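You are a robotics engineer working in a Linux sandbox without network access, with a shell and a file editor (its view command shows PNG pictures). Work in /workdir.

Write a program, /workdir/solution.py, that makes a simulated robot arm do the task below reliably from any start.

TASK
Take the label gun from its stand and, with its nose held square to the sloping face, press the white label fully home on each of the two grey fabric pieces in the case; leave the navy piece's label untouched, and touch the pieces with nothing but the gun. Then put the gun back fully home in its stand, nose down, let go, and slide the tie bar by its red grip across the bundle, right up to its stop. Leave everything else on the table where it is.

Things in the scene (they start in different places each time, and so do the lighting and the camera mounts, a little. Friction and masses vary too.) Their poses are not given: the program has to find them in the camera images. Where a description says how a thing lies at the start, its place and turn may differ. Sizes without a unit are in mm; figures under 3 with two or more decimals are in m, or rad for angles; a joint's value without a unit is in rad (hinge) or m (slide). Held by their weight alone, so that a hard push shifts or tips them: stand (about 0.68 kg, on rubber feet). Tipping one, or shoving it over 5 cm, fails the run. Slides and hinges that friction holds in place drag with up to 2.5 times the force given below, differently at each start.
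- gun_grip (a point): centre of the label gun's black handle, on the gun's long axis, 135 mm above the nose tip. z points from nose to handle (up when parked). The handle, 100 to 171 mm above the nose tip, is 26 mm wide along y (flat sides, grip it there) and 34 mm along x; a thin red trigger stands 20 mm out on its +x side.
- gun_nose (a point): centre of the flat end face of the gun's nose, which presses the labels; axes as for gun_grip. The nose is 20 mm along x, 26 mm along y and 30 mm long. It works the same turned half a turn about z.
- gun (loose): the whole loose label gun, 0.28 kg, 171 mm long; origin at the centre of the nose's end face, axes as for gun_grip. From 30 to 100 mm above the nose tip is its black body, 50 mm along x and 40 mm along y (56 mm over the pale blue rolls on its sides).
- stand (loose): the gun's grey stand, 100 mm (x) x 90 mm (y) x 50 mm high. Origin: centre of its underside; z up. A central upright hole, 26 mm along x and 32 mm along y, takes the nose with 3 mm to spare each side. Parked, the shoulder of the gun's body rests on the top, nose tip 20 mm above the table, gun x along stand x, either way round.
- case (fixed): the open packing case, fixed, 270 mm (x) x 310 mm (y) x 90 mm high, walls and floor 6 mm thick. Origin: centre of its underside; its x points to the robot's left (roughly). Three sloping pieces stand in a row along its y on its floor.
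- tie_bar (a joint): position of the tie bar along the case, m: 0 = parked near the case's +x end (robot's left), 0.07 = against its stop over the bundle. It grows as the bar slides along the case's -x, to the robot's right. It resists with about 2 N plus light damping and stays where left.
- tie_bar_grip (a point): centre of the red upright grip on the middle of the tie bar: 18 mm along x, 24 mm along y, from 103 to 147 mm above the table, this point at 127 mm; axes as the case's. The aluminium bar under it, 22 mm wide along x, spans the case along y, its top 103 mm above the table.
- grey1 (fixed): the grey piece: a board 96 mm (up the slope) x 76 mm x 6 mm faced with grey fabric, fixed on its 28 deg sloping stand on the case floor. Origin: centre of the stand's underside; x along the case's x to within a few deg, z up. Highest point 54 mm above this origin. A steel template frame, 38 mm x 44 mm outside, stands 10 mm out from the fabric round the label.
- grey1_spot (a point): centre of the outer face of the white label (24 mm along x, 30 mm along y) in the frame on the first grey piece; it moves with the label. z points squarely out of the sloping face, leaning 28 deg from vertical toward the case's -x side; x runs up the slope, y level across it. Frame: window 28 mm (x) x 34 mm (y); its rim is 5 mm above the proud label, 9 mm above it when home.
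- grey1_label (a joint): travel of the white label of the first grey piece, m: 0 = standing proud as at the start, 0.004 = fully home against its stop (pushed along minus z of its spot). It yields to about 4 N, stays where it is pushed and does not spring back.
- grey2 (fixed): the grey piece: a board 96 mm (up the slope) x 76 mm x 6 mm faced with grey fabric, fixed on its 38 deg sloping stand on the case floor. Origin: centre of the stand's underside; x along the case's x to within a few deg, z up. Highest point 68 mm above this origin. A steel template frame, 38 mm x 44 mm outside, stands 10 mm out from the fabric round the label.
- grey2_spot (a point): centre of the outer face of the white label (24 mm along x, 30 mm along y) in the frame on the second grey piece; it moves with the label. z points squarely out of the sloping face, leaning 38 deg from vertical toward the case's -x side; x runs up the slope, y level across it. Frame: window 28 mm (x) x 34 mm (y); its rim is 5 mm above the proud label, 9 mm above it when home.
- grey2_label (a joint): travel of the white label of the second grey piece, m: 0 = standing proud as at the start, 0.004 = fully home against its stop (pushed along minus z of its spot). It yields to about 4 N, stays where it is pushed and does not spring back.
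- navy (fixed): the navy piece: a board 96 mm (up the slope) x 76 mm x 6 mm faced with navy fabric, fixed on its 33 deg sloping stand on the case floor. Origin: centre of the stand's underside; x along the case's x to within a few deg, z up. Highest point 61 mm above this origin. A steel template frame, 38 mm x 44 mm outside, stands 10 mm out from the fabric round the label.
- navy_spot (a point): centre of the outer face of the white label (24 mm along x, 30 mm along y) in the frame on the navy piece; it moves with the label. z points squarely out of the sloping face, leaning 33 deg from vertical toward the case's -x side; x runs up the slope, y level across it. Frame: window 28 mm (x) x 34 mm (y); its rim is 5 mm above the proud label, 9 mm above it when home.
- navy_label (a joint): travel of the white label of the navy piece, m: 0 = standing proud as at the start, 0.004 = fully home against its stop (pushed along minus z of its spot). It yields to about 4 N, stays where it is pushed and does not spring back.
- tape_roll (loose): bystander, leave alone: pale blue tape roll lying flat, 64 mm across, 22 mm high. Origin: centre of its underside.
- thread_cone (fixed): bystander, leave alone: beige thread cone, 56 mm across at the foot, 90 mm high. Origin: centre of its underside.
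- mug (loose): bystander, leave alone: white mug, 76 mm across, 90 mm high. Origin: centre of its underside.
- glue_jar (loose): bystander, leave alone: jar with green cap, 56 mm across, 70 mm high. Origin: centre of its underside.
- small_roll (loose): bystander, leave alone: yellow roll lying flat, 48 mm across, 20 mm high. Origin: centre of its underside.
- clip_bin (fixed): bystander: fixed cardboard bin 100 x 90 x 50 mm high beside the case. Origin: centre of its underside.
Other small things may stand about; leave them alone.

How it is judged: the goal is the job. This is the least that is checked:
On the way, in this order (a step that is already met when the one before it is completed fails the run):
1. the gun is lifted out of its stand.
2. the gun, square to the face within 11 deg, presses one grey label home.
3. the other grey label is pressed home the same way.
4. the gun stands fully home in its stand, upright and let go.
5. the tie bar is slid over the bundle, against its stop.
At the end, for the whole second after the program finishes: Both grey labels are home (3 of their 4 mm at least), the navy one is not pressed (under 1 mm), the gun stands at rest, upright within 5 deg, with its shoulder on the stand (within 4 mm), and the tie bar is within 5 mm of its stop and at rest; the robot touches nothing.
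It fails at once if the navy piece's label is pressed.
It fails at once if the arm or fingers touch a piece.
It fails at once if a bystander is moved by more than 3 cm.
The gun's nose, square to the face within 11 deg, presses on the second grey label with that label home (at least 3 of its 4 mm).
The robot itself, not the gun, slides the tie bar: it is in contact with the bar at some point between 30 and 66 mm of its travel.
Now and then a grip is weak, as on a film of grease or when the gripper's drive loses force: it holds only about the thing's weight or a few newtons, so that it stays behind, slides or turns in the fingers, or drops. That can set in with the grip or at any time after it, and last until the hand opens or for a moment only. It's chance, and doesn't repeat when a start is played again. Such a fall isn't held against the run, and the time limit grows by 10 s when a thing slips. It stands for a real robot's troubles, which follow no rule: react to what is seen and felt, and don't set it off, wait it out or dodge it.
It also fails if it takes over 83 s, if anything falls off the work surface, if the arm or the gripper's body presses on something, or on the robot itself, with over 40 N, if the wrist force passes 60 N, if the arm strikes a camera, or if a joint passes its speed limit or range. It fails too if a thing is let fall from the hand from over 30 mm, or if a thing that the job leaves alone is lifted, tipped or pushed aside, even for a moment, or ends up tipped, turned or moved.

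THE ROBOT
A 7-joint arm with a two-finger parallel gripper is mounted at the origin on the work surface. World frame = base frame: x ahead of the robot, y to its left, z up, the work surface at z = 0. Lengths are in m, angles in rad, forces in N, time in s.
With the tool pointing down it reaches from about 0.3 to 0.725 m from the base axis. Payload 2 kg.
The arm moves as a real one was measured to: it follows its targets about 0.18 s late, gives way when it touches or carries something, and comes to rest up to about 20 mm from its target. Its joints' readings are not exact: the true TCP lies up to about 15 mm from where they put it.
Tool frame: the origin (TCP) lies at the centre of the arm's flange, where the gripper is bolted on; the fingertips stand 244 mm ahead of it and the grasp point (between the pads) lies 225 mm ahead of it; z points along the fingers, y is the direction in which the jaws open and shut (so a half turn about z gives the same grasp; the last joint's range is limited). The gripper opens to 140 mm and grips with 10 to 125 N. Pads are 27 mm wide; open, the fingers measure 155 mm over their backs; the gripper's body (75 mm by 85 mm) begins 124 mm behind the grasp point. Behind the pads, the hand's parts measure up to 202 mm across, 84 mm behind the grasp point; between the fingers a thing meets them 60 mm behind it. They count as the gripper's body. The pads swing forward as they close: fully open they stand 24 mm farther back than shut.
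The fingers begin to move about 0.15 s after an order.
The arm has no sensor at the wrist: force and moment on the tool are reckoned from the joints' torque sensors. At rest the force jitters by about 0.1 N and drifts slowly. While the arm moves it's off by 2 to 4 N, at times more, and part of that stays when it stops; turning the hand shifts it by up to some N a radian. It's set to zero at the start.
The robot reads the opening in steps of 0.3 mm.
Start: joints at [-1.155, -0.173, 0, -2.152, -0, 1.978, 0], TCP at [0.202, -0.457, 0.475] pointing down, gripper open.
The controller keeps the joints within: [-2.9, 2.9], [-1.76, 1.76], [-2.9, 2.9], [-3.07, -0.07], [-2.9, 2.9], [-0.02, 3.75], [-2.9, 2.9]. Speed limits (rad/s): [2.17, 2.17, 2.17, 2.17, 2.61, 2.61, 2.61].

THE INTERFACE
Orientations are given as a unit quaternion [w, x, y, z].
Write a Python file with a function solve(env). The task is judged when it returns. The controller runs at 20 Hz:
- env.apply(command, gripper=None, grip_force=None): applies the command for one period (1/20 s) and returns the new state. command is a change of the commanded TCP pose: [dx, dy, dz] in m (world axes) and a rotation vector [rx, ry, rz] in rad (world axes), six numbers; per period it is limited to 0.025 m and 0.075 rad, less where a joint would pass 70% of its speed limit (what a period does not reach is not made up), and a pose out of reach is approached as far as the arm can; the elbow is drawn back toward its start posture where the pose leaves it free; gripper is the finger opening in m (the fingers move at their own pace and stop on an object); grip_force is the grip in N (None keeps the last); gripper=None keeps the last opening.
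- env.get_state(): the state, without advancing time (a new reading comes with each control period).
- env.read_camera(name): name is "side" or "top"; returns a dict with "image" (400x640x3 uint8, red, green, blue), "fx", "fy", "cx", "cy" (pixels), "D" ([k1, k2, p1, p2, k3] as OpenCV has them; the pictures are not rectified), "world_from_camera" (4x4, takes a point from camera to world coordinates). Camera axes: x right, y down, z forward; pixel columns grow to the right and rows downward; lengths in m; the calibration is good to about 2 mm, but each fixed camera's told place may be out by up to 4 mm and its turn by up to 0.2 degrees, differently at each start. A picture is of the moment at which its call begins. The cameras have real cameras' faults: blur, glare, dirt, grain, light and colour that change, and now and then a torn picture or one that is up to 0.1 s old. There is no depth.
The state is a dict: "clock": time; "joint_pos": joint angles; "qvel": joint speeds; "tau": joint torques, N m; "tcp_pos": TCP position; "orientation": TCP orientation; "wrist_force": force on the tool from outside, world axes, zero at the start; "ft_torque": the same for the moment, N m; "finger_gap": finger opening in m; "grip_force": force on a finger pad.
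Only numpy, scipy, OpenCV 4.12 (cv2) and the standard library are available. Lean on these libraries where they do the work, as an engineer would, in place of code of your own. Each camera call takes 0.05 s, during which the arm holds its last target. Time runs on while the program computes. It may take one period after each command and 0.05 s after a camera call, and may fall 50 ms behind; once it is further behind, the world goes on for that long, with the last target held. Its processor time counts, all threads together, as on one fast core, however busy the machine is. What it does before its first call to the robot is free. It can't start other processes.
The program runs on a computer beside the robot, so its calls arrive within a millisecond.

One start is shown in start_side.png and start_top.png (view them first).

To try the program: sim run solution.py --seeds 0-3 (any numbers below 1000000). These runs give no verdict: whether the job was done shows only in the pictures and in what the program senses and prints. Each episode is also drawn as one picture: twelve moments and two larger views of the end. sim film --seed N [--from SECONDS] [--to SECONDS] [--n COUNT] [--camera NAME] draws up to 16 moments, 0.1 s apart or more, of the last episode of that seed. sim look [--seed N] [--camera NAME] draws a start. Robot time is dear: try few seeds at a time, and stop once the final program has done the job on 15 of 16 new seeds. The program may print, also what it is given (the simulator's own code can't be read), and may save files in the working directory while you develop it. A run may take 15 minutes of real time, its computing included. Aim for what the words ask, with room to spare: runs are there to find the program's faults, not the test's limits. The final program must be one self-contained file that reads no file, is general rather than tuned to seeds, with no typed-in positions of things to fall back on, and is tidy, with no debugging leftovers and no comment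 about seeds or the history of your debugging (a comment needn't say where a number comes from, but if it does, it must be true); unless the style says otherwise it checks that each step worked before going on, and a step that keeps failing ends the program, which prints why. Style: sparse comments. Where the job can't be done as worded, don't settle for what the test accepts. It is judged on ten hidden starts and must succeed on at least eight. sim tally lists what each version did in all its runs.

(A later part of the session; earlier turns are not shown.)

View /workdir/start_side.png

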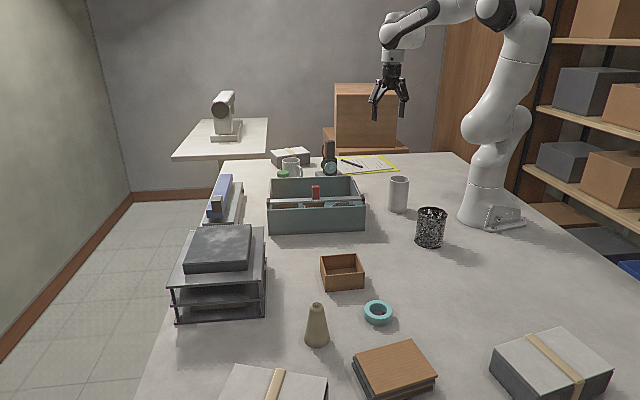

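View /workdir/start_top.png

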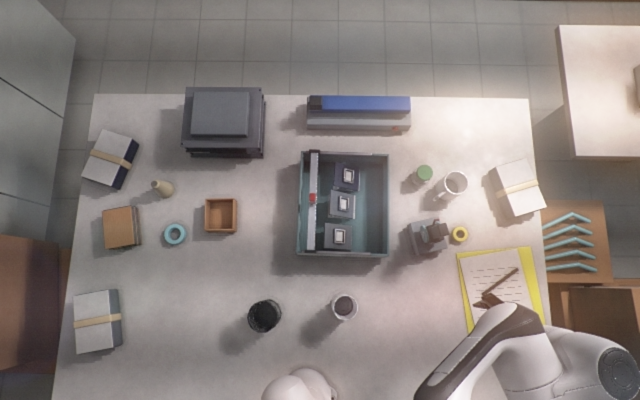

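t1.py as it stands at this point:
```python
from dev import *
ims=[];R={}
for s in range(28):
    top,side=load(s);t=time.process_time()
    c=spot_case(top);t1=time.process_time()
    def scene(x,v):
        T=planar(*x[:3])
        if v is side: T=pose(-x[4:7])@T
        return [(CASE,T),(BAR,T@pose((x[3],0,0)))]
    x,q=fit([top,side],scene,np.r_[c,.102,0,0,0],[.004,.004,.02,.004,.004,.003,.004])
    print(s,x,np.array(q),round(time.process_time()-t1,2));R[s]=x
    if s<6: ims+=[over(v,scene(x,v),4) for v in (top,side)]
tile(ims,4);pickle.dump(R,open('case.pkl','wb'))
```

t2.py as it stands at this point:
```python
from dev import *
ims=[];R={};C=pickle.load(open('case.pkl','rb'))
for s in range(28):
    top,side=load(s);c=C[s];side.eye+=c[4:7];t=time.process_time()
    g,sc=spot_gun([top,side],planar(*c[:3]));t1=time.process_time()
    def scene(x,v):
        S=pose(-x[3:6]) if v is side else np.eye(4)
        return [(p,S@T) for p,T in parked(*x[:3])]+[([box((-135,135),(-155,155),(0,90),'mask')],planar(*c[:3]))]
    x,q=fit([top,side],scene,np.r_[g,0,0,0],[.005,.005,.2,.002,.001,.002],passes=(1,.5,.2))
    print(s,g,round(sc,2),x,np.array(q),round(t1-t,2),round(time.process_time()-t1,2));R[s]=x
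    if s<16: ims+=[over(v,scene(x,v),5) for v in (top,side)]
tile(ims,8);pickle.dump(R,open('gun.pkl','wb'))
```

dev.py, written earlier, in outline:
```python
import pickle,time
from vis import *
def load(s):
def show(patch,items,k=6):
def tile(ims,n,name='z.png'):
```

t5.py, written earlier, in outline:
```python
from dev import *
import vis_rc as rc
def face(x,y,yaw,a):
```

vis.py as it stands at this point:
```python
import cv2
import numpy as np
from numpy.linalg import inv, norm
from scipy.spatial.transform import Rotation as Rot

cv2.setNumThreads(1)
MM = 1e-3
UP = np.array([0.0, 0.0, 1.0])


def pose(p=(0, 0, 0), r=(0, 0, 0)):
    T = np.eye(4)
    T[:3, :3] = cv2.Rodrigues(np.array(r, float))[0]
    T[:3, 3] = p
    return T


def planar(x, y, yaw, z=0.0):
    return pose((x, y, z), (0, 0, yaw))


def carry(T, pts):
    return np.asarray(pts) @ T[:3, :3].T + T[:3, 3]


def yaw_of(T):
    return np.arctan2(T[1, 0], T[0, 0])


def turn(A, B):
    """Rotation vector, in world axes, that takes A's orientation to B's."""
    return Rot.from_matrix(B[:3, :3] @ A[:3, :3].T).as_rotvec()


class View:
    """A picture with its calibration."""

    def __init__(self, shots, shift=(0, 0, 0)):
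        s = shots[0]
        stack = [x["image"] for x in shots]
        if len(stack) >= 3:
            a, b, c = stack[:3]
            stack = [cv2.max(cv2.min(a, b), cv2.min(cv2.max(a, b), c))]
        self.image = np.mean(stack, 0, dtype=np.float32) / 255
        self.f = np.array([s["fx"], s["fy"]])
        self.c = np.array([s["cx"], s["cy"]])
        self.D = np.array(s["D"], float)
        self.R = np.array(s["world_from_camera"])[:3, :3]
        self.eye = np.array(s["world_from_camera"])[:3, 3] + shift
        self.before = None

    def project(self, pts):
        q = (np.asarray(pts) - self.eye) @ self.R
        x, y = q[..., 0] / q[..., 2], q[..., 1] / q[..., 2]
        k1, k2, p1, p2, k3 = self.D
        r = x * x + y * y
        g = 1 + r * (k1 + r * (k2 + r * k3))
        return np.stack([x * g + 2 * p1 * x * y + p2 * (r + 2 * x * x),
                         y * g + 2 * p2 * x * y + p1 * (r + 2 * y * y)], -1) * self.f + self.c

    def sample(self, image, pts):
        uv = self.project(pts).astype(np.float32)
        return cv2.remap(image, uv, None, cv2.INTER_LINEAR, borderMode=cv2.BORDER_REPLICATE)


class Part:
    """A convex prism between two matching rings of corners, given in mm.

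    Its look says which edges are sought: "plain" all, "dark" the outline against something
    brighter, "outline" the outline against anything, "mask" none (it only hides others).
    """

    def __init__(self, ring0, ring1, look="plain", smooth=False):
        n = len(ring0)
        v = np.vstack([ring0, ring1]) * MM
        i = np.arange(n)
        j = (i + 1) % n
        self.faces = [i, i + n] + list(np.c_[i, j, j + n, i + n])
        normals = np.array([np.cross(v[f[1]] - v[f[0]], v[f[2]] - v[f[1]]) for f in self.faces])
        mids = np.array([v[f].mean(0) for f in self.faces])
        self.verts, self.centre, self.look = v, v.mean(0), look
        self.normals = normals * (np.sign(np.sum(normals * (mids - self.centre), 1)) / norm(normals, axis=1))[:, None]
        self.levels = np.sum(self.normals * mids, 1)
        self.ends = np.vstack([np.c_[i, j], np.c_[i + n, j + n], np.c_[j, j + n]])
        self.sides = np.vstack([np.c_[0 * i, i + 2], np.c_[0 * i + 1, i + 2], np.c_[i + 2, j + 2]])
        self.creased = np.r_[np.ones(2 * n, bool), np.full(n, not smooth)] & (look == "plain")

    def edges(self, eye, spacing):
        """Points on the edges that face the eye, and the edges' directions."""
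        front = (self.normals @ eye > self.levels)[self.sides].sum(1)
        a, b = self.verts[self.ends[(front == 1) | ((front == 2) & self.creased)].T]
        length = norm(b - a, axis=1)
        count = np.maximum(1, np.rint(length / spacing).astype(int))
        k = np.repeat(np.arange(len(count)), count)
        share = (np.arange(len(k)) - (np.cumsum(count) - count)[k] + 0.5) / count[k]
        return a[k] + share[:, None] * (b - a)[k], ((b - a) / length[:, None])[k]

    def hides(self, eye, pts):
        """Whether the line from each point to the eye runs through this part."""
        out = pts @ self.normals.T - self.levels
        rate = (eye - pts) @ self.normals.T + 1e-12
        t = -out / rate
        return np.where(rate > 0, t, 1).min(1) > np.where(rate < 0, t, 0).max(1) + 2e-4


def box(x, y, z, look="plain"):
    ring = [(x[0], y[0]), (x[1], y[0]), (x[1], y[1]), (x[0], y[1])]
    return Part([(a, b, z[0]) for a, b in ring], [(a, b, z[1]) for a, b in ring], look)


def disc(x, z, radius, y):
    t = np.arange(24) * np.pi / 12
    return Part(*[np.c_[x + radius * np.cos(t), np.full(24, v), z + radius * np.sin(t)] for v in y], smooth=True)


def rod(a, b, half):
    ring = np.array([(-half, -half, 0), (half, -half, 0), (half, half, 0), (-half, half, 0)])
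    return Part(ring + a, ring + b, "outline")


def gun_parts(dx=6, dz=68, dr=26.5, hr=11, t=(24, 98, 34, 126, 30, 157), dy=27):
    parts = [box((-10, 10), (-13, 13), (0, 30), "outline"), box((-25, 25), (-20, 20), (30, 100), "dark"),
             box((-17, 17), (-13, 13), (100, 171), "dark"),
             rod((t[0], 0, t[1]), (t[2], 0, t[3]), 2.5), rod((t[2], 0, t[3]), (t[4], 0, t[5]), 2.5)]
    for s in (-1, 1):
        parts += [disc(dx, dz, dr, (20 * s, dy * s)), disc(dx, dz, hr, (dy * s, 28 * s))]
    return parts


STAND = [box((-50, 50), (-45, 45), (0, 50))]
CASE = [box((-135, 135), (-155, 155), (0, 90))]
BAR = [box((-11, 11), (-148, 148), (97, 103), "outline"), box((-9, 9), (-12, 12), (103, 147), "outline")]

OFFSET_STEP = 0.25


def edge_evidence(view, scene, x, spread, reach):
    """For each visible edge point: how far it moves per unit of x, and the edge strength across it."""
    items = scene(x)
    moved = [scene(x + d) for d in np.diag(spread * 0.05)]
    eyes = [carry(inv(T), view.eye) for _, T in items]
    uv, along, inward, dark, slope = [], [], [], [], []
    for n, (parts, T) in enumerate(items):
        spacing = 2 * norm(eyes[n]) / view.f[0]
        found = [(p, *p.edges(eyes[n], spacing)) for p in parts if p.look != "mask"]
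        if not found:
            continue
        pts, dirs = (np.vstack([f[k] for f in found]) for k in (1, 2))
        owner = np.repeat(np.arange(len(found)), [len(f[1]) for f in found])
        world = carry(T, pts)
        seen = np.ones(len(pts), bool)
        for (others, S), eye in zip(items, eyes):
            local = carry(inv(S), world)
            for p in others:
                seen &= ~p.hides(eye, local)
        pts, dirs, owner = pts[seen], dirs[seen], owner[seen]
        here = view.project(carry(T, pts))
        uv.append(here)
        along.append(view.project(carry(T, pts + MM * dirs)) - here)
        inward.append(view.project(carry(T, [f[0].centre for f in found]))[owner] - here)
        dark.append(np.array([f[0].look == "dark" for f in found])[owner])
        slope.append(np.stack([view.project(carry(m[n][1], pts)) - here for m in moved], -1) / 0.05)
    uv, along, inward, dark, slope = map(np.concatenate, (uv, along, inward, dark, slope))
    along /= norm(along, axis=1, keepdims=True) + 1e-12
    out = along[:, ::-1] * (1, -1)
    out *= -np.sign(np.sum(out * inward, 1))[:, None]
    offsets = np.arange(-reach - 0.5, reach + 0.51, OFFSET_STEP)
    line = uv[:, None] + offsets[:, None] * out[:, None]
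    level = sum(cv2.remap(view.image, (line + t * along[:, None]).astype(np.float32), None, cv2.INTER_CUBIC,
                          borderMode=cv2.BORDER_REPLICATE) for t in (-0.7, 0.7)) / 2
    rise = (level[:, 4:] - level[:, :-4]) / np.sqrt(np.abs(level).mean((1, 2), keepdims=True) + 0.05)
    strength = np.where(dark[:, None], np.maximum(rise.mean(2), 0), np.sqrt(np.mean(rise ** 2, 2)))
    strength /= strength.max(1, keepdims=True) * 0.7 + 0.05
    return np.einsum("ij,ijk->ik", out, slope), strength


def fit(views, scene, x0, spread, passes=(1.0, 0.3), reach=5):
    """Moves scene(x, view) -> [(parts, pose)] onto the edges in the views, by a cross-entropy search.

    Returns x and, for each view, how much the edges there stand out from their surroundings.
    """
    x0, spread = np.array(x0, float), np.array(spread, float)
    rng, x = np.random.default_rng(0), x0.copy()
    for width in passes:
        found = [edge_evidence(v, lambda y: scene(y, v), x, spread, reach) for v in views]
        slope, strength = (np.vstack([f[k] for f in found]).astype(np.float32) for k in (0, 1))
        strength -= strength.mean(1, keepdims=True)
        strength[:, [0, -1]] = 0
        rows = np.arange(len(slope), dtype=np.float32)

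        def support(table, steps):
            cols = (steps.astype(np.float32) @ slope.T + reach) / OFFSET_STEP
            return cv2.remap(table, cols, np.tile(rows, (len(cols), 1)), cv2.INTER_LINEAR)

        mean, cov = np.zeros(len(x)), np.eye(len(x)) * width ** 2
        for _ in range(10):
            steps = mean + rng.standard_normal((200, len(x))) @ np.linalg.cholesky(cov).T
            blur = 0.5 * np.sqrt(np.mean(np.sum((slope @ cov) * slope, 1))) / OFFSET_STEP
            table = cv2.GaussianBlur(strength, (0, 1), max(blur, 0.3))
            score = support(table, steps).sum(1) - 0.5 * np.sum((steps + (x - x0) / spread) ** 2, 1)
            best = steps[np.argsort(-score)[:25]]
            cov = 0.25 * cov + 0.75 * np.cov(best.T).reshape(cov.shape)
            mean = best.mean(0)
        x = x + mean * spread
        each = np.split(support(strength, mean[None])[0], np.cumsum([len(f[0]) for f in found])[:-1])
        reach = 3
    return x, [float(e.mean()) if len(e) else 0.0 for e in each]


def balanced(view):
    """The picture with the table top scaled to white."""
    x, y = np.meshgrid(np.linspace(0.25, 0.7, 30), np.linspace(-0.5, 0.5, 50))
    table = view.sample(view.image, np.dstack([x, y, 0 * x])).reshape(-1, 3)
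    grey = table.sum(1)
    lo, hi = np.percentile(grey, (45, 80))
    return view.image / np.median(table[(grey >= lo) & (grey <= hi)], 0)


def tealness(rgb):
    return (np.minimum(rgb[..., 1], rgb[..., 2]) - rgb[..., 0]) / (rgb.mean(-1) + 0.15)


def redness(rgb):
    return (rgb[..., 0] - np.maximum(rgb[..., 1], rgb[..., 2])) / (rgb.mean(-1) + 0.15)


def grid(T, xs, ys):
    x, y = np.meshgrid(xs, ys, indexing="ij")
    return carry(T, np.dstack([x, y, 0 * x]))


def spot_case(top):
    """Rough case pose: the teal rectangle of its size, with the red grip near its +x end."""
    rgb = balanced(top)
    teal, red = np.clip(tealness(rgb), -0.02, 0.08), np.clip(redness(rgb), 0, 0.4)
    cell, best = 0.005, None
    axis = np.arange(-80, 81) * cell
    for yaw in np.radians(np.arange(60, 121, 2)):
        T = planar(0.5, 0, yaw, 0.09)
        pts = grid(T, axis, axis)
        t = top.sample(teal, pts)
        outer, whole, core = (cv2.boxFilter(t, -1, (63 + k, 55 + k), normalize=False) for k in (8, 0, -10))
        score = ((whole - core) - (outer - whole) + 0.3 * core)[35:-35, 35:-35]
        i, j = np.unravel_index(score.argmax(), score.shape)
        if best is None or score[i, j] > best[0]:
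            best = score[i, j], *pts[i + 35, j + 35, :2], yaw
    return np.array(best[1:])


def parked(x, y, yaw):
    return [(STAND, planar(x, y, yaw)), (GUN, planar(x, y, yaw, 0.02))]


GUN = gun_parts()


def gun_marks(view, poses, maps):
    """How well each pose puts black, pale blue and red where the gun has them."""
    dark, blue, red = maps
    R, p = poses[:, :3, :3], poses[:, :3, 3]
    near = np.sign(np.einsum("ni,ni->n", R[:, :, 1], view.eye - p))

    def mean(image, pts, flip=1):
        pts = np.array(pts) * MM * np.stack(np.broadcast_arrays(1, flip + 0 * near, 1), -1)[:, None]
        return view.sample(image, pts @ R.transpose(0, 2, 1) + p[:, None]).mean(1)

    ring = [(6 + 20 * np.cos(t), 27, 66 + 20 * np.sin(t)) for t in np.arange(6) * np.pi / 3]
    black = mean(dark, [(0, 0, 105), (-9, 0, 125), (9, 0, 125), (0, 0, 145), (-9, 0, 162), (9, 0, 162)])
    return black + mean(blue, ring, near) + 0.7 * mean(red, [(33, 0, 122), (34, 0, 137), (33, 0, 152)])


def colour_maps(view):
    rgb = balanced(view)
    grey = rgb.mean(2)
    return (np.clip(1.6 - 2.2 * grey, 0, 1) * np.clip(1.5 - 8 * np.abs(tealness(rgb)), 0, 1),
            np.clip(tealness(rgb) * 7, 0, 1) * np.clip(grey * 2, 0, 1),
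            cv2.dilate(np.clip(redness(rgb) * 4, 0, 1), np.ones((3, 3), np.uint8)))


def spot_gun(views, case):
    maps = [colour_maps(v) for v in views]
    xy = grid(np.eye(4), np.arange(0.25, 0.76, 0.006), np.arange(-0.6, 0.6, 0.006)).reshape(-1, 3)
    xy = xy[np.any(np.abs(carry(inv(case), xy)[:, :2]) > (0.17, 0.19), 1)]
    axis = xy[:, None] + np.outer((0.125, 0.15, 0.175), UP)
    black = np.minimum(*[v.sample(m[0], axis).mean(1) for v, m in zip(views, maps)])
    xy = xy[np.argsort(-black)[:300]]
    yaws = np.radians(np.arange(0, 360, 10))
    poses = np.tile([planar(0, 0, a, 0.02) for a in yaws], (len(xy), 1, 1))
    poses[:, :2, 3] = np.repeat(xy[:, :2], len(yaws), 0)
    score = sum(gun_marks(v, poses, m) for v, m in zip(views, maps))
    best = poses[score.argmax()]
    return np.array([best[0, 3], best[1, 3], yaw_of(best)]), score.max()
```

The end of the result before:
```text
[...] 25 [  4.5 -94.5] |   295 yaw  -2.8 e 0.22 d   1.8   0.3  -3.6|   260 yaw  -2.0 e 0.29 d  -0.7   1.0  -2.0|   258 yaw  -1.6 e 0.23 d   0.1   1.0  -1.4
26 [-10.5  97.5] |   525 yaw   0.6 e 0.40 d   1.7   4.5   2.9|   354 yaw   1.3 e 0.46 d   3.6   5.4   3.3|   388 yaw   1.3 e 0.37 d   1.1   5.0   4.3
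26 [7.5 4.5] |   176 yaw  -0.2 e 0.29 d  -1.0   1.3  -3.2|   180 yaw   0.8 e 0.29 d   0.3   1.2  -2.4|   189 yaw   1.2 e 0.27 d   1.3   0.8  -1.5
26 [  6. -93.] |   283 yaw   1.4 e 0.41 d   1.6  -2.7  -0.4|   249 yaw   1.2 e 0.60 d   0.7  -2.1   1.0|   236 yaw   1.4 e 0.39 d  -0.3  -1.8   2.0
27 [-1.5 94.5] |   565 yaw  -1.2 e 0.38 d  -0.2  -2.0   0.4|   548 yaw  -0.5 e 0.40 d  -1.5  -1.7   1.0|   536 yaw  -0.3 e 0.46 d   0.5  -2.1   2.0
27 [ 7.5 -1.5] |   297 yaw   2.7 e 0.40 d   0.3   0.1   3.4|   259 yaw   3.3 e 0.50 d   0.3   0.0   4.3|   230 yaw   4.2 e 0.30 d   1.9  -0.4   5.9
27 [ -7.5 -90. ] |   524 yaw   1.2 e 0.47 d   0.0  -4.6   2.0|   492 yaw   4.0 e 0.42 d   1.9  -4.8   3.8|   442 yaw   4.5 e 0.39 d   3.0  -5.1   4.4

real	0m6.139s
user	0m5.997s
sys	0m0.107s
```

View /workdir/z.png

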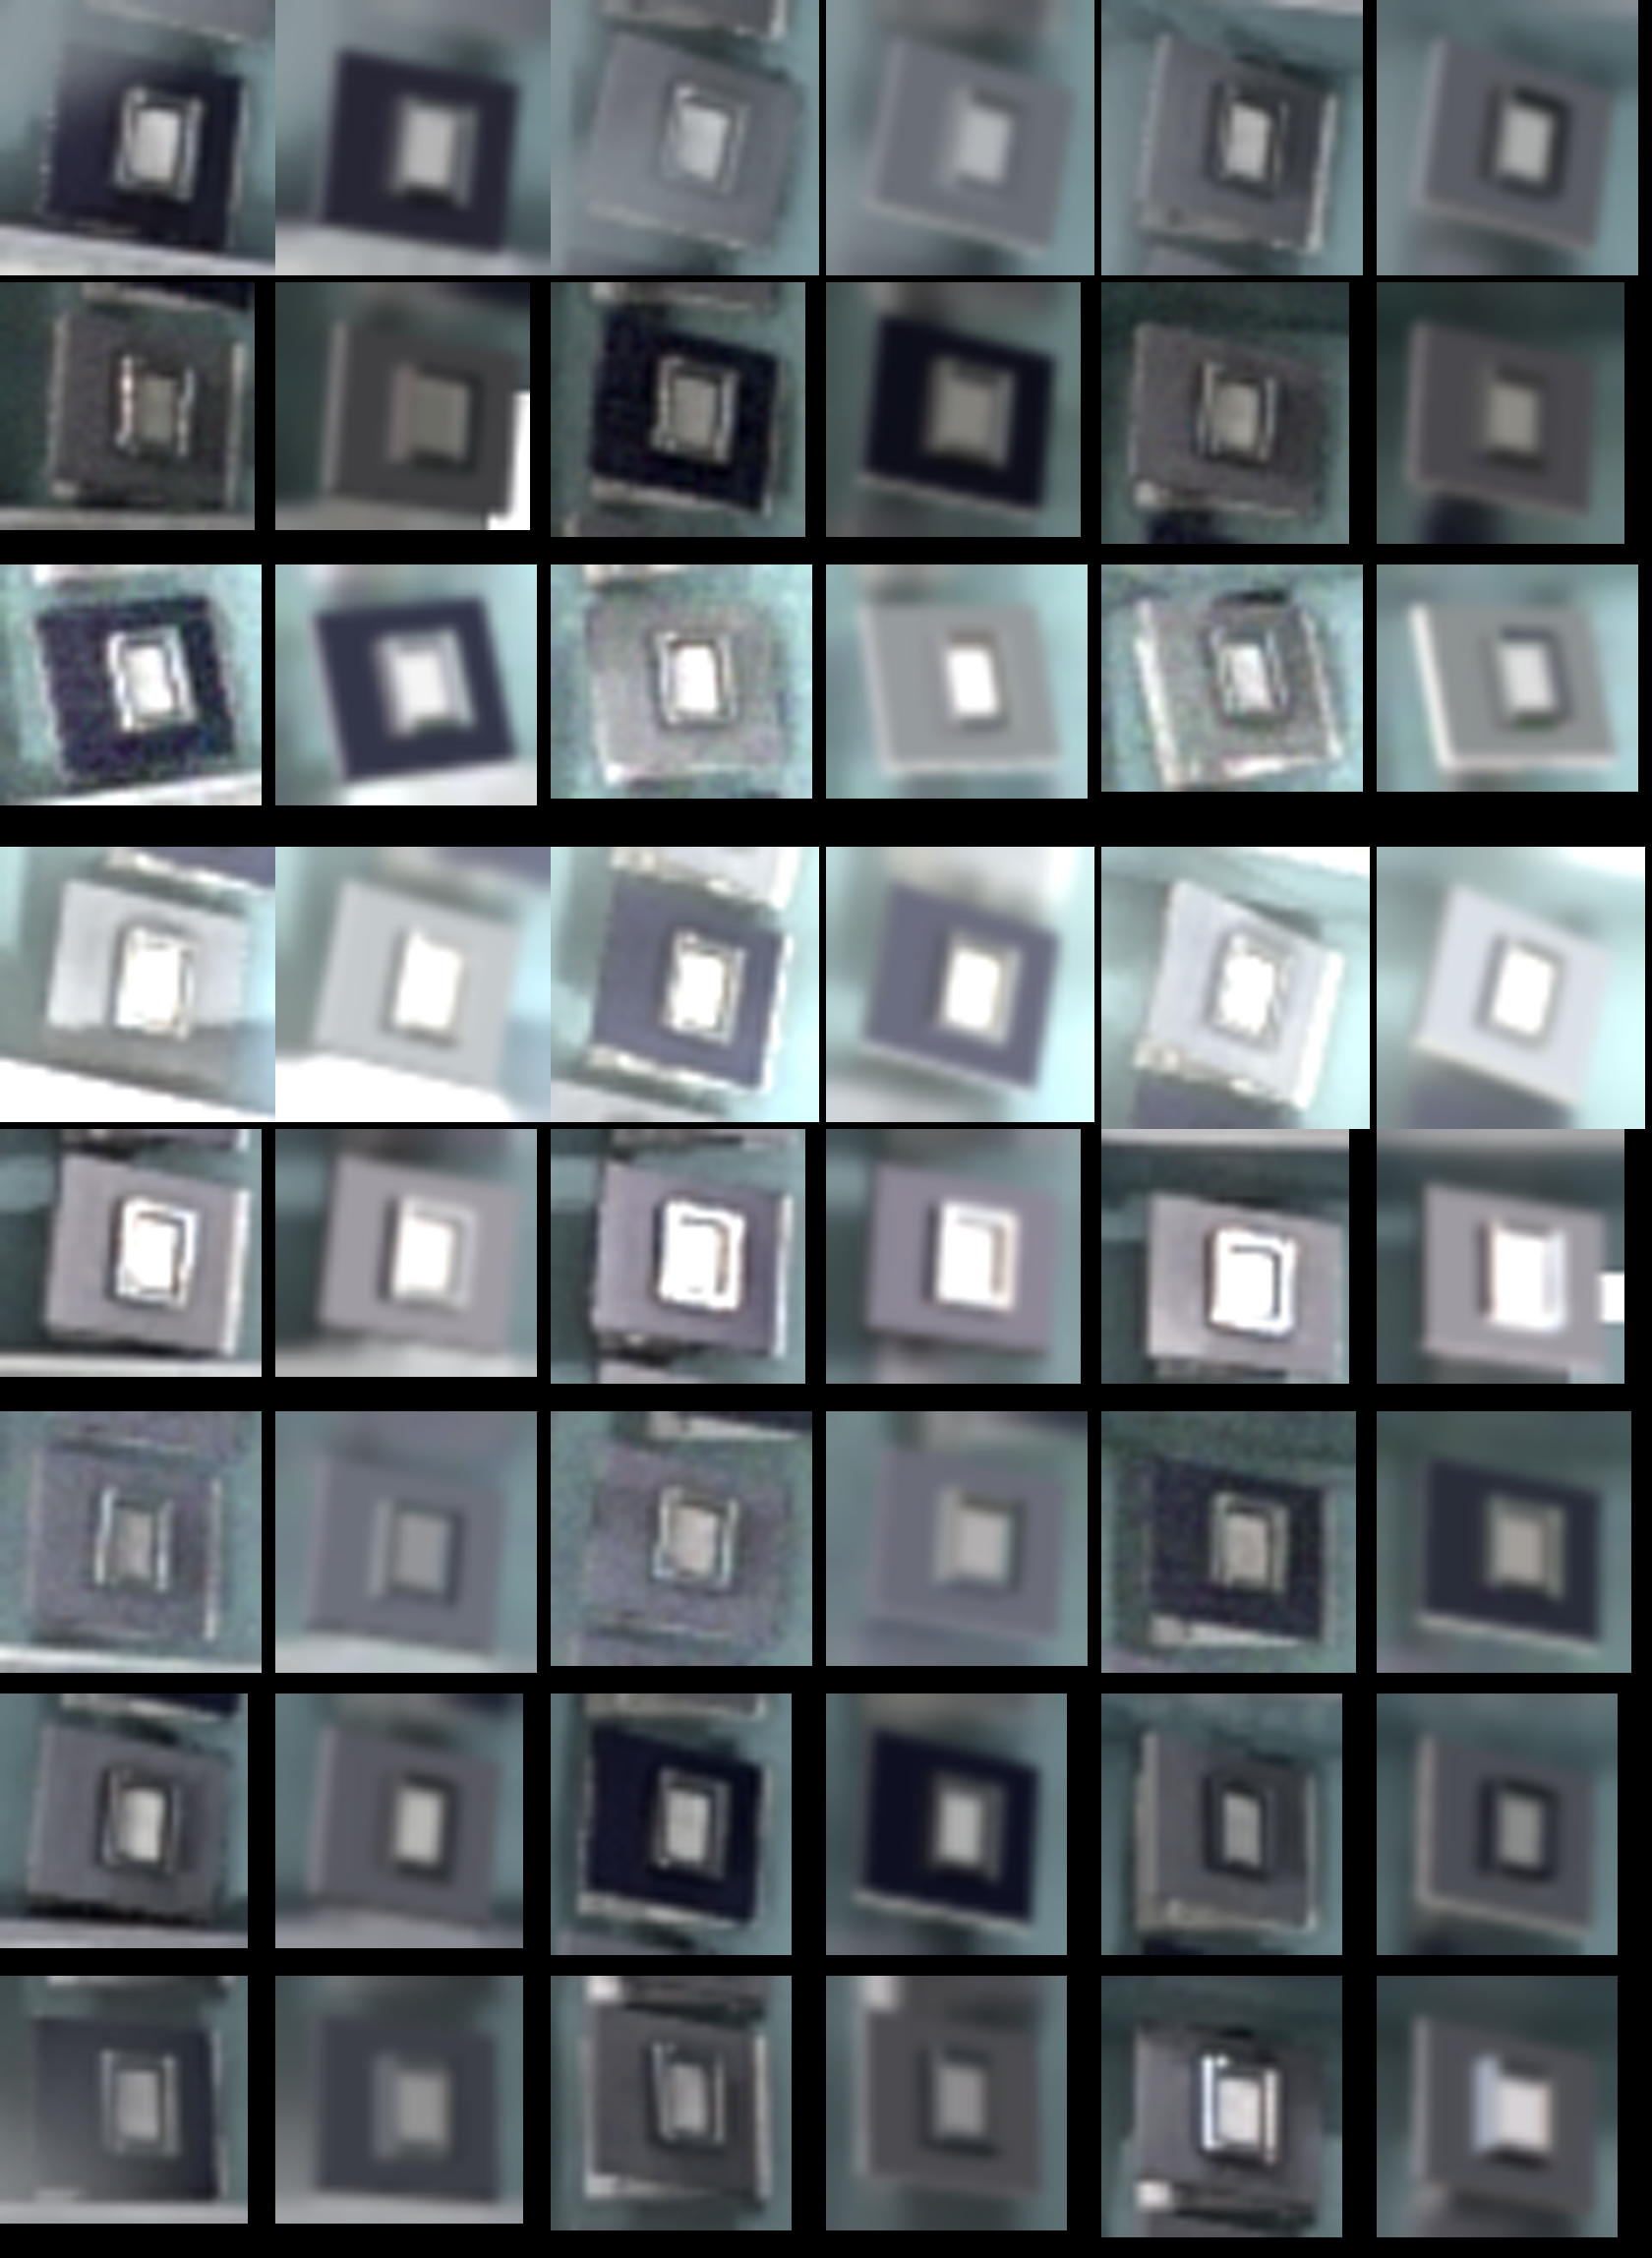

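```bash
cd /workdir; python3 - <<'E'
s=open('vis.py').read()
s=s.replace('''    Its look says which edges are sought: "plain" all, "dark" the outline against something
    brighter, "outline" the outline against anything, "mask" none (it only hides others).
''','''    Its look says which edges are sought: "plain" all, "outline" the outline against anything, a key
    of INK the outline against something unlike that colour, "mask" none (it only hides others).
''')
s=s.replace('''dark.append(np.array([f[0].look == "dark" for f in found])[owner])''','''ink.append(np.array([INK.get(f[0].look, (0, 0, 0)) for f in found], np.float32)[owner])''')
s=s.replace("inward, dark, slope","inward, ink, slope")
s=s.replace("np.where(dark[:, None], np.maximum(rise.mean(2), 0), np.sqrt(np.mean(rise ** 2, 2)))","np.where(ink.any(1)[:, None], np.maximum(-(rise @ ink[..., None])[..., 0], 0),\n                        np.sqrt(np.mean(rise ** 2, 2)))")
s=s.replace("OFFSET_STEP = 0.25",'OFFSET_STEP = 0.25\nINK = {"dark": (-0.33, -0.33, -0.33), "bright": (0.33, 0.33, 0.33), "red": (0.6, -0.6, -0.6)}')
s=s.replace("dz=68, dr=26.5, hr=11, t=(24, 98, 34, 126, 30, 157), dy=27","dz=67, dr=26, hr=10.5, t=(24, 97, 34, 125, 30, 156), dy=26")
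a=s.index("CASE = [");b=s.index("OFFSET_STEP =")
s=s[:a]+'''CASE = [box((-135, 135), (-155, 155), (0, 90))] + [box((-80, 120), (148 * s, 156 * s), (90, 94), "mask") for s in (-1, 1)]
BAR = [box((-11, 11), (-147, 147), (99, 103), "outline"), box((-9, 9), (-12, 12), (103, 147), "red")]
BAR += [box((-16, 16), (147 * s, 156 * s), (93, 106), "dark") for s in (-1, 1)]
WALLS = [box((-135, 135), (148 * s, 156 * s), (0, 94), "mask") for s in (-1, 1)]

'''+s[b:]
open('vis.py','w').write(s)
E
export OMP_NUM_THREADS=1 OPENBLAS_NUM_THREADS=1; python3 t1.py > /dev/null; python3 t2.py | cut -c1-140
cat > t6.py <<'E'
from dev import *
from t5 import face,spots,C
FR=lambda l:[box((-19, -14), (-22, 22), (0, 10),l), box((14, 19), (-22, 22), (0, 10),l),box((-14, 14), (-22, -17), (0, 10),l), box((-14, 14), (17, 22), (0, 10),l)]
LAB=[box((-12,12),(-15,15),(4.9,5),'bright')]
BOARD=[box((-48,48),(-38,38),(-.1,0),'outline')]
P=LAB+FR('mask')+BOARD
ims=[];R={};AV={28:[],33:[],38:[]}
for s in range(28):
    top,side=load(s);c=C[s];case=planar(*c[:3]);rgb=balanced(top);res=[]
    for p in spots(top,case):
        r={}
        for a in (28,33,38):
            F=face(0,0,c[2],a);lab=carry(F,(0,0,.005));q=top.eye+(p-top.eye)*(lab[2]-top.eye[2])/(p[2]-top.eye[2])
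            x0=np.r_[(q-lab)[:2],c[2]]
            x,q=fit([top],lambda x,v:[(P,face(*x,a)),(WALLS,case)],x0,[.003,.003,.05],passes=(1,.3));r[a]=(x,q[0])
        F=face(*r[33][0],33)
        g=np.vstack([grid(F,np.linspace(28,42,5)*MM,np.linspace(-28,15,10)*MM),grid(F,np.linspace(-42,-30,5)*MM,np.linspace(-28,15,10)*MM)])
        col=np.median(top.sample(rgb,g).reshape(-1,3),0);res.append((r,col))
    lum=[x[1].mean() for x in res];bl=[(x[1][2]-x[1][1])/x[1].mean() for x in res];n=np.argmin(lum);a,b=[i for i in range(3) if i!=n]
    m=[res[i][0][28][1]-res[i][0][38][1] for i in (a,b)]
    A=[33]*3;A[a],A[b]=(28,38) if m[0]>m[1] else (38,28)
    print(s,np.array(lum),np.array(bl),np.array(m),A)
    R[s]=[(res[i][0][A[i]][0],A[i]) for i in range(3)]
    for x,a in R[s]:
        AV[a].append(top.sample(rgb,grid(face(*x,a)@pose((0,0,.005)),np.arange(-70,70,.25)*MM,np.arange(-60,60,.25)*MM)))
    ims.append(over(top,[(P,face(*x,a)) for x,a in R[s]]+[(WALLS,case)],7,4))
tile(ims[:18],9);pickle.dump(R,open('pieces.pkl','wb'))
av=[np.clip(np.mean(v,0)[:,:,::-1]**.8*280,0,255).astype(np.uint8) for v in AV.values()]
for im in av: im[::40,::4]=(0,255,255);im[::4,::40]=(0,255,255)
tile(av,3,'z2.png')
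E
python3 t6.py
```

View /workdir/z.png

View /workdir/z2.png

```text
0 [0.49   0.348  0.1745] 3.95 [0.4879 0.3409 0.1607 0.0014 0.0011 0.0006] [0.1908 0.3743] 0.09 0.06
1 [ 0.472   0.348  -0.1745] 4.03 [ 0.4727  0.3401 -0.0646  0.0005  0.0009  0.0018] [0.2082 0.474 ] 0.08 0.06
2 [ 0.508   0.366  -0.1745] 4.41 [ 0.5092  0.3624 -0.2596  0.0002  0.0004  0.0016] [0.3246 0.5545] 0.08 0.06
3 [ 0.568   0.27   -0.3491] 2.94 [ 0.5631  0.2581 -0.2104 -0.0003  0.      0.0024] [0.2705 0.4736] 0.09 0.06
4 [ 0.544   0.306  -0.1745] 4.47 [ 0.5477  0.3021 -0.1915  0.0008 -0.0008  0.001 ] [0.1882 0.3561] 0.09 0.07
5 [0.46   0.246  0.1745] 3.78 [ 0.4628  0.2436  0.1224  0.0024 -0.0003  0.0012] [0.2637 0.44  ] 0.08 0.07
6 [ 0.55  -0.324  0.   ] 4.89 [ 0.5512 -0.3193 -0.1023  0.0009  0.0005 -0.0011] [0.2041 0.56  ] 0.09 0.06
7 [0.55   0.318  0.1745] 4.88 [ 0.5532  0.3162  0.2036 -0.0013  0.      0.0012] [0.2439 0.4316] 0.09 0.07
8 [ 0.562  -0.33   -0.1745] 4.7 [ 0.5647 -0.3282 -0.0851 -0.0009  0.0001 -0.0015] [0.1981 0.5028] 0.08 0.06
9 [ 0.49   -0.336   0.3491] 4.62 [ 0.4913 -0.3319  0.2525 -0.0021  0.0002  0.001 ] [0.2929 0.3985] 0.08 0.05
10 [0.508  0.378  0.1745] 4.71 [0.5073 0.3743 0.1994 0.002  0.0007 0.0013] [0.2135 0.421 ] 0.08 0.06
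11 [ 0.454 -0.354  0.   ] 4.15 [ 0.4527 -0.3443 -0.2013  0.0005  0.0003 -0.0014] [0.1477 0.5327] 0.08 0.05
12 [ 0.568   0.348  -0.3491] 4.94 [ 0.5687  0.3424 -0.2356  0.0012 -0.0005  0.0014] [0.2129 0.3853] 0.08 0.06
13 [ 0.574   0.354  -0.3491] 3.97 [ 0.5719  0.3507 -0.2979  0.0008  0.0002  0.0013] [0.2622 0.4897] 0.08 0.06
14 [ 0.514  -0.324   0.1745] 4.54 [ 0.5139 -0.3177  0.1241 -0.0005  0.0008 -0.0019] [0.2684 0.4224] 0.08 0.06
15 [ 0.496  -0.354  -0.1745] 3.88 [ 0.4995 -0.3527 -0.0903  0.0007  0.0003 -0.0014] [0.3034 0.4697] 0.08 0.06
16 [0.424  0.3    0.1745] 5.08 [0.428  0.2978 0.2073 0.0036 0.     0.0033] [0.2175 0.436 ] 0.07 0.06
17 [ 0.478 -0.378  0.   ] 4.77 [ 0.4816 -0.3785  0.0668 -0.0006  0.0001 -0.0001] [0.2532 0.408 ] 0.08 0.05
18 [ 0.598 -0.354  0.   ] 4.94 [ 0.6013 -0.3546  0.0424 -0.0013  0.0003 -0.0004] [0.2495 0.4926] 0.08 0.06
19 [ 0.538  -0.39   -0.1745] 4.18 [ 0.5403 -0.3875 -0.2789  0.001   0.0003 -0.0008] [0.2551 0.4997] 0.08 0.05
20 [ 0.52   -0.408   0.3491] 4.63 [ 0.5186 -0.4009  0.3008 -0.0006  0.0004 -0.0013] [0.2823 0.4315] 0.09 0.05
21 [ 0.478  -0.342  -0.1745] 4.54 [ 0.4801 -0.3353 -0.2355 -0.0004  0.0003  0.0006] [0.2373 0.423 ] 0.08 0.06
22 [ 0.526  -0.3     0.1745] 5.13 [ 0.5248 -0.2951  0.1919 -0.0018  0.0005 -0.0004] [0.1902 0.4737] 0.08 0.06
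23 [ 0.514   0.306  -0.1745] 4.98 [ 0.5164  0.3019 -0.1674  0.0019  0.0009  0.0002] [0.2519 0.4989] 0.09 0.06
24 [ 0.514   0.36   -0.1745] 4.38 [ 0.5151  0.3633 -0.2529 -0.0003  0.0009  0.0031] [0.288  0.5647] 0.08 0.06
25 [0.514  0.264  0.1745] 4.9 [ 0.5185  0.2638  0.1713 -0.0002  0.0002  0.002 ] [0.2064 0.4553] 0.07 0.06
26 [ 0.568  -0.318  -0.1745] 4.67 [ 0.5661 -0.3149 -0.1793 -0.0027  0.0004 -0.0012] [0.1753 0.5492] 0.08 0.05
27 [ 0.448   0.354  -0.1745] 4.78 [ 0.4498  0.3487 -0.1762  0.0001  0.0001  0.0006] [0.2733 0.464 ] 0.07 0.06
0 [0.2045 0.498  0.3928] [0.3977 0.0839 0.0961] [ 0.0251 -0.1075] [33, 28, 38]
1 [0.2224 0.4739 0.4239] [0.2772 0.0547 0.05  ] [ 0.1025 -0.0114] [33, 28, 38]
2 [0.3661 0.1129 0.3847] [0.0751 0.5109 0.0885] [0.0239 0.0788] [38, 33, 28]
3 [0.4837 0.4795 0.177 ] [0.0727 0.0639 0.4556] [-0.0072 -0.1022] [28, 38, 33]
4 [0.4204 0.1348 0.3432] [0.061  0.4649 0.0714] [-0.0818  0.1031] [38, 33, 28]
5 [0.4368 0.4132 0.2064] [0.1245 0.1176 0.3782] [-0.0438  0.0556] [38, 28, 33]
6 [0.3509 0.1038 0.4015] [0.1016 0.738  0.0631] [-0.0408  0.1097] [38, 33, 28]
7 [0.4791 0.5325 0.1796] [0.0938 0.0887 0.4383] [-0.0508  0.0266] [38, 28, 33]
8 [0.218  0.4309 0.567 ] [0.4511 0.1429 0.1223] [ 0.1073 -0.0726] [33, 28, 38]
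9 [0.2323 0.5027 0.4827] [0.3137 0.0344 0.0726] [ 0.0875 -0.0768] [33, 28, 38]
10 [0.1864 0.4554 0.4958] [0.4691 0.1281 0.1415] [0.0079 0.112 ] [33, 38, 28]
11 [0.7029 0.3854 0.7469] [0.0476 0.1713 0.0558] [ 0.1171 -0.0556] [28, 33, 38]
12 [0.6716 0.5945 0.6772] [0.0736 0.1096 0.0737] [-0.1075  0.1287] [38, 33, 28]
13 [0.5316 0.4766 0.2276] [0.0825 0.0883 0.2304] [-0.061   0.0439] [38, 28, 33]
14 [0.578  0.6396 0.2643] [0.0804 0.0736 0.2708] [ 0.0985 -0.1859] [28, 38, 33]
15 [0.5531 0.2807 0.5652] [0.0587 0.2835 0.0575] [ 0.0502 -0.1836] [28, 33, 38]
16 [0.722  0.4131 0.6957] [0.0544 0.2019 0.0635] [-0.1319  0.1724] [38, 33, 28]
17 [0.4028 0.1105 0.3371] [0.0681 0.6847 0.0713] [ 0.0097 -0.0741] [28, 33, 38]
18 [0.3586 0.1648 0.3989] [0.1319 0.4267 0.1232] [ 0.0494 -0.0073] [28, 33, 38]
19 [0.4162 0.6974 0.6789] [0.1603 0.0597 0.0682] [-0.1207  0.1797] [33, 38, 28]
20 [0.1939 0.4323 0.4703] [0.4839 0.1313 0.1427] [0.1311 0.0045] [33, 28, 38]
21 [0.4943 0.454  0.174 ] [0.0853 0.0779 0.4741] [0.0816 0.0557] [28, 38, 33]
22 [0.3078 0.3812 0.5219] [0.1521 0.1142 0.1038] [-0.196  0.07 ] [33, 38, 28]
23 [0.5736 0.2886 0.6098] [0.0682 0.3144 0.0613] [ 0.0973 -0.1186] [28, 33, 38]
24 [0.1285 0.4347 0.4196] [0.6045 0.0592 0.0797] [-0.0232 -0.0334] [33, 28, 38]
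25 [0.707  0.7229 0.3419] [0.0374 0.0465 0.2647] [-0.1251  0.0604] [38, 28, 33]
26 [0.3171 0.4112 0.1729] [0.1097 0.0858 0.5431] [0.0114 0.0307] [38, 28, 33]
27 [0.6029 0.2253 0.4092] [0.1075 0.428  0.1098] [-0.0724  0.1318] [38, 33, 28]
```

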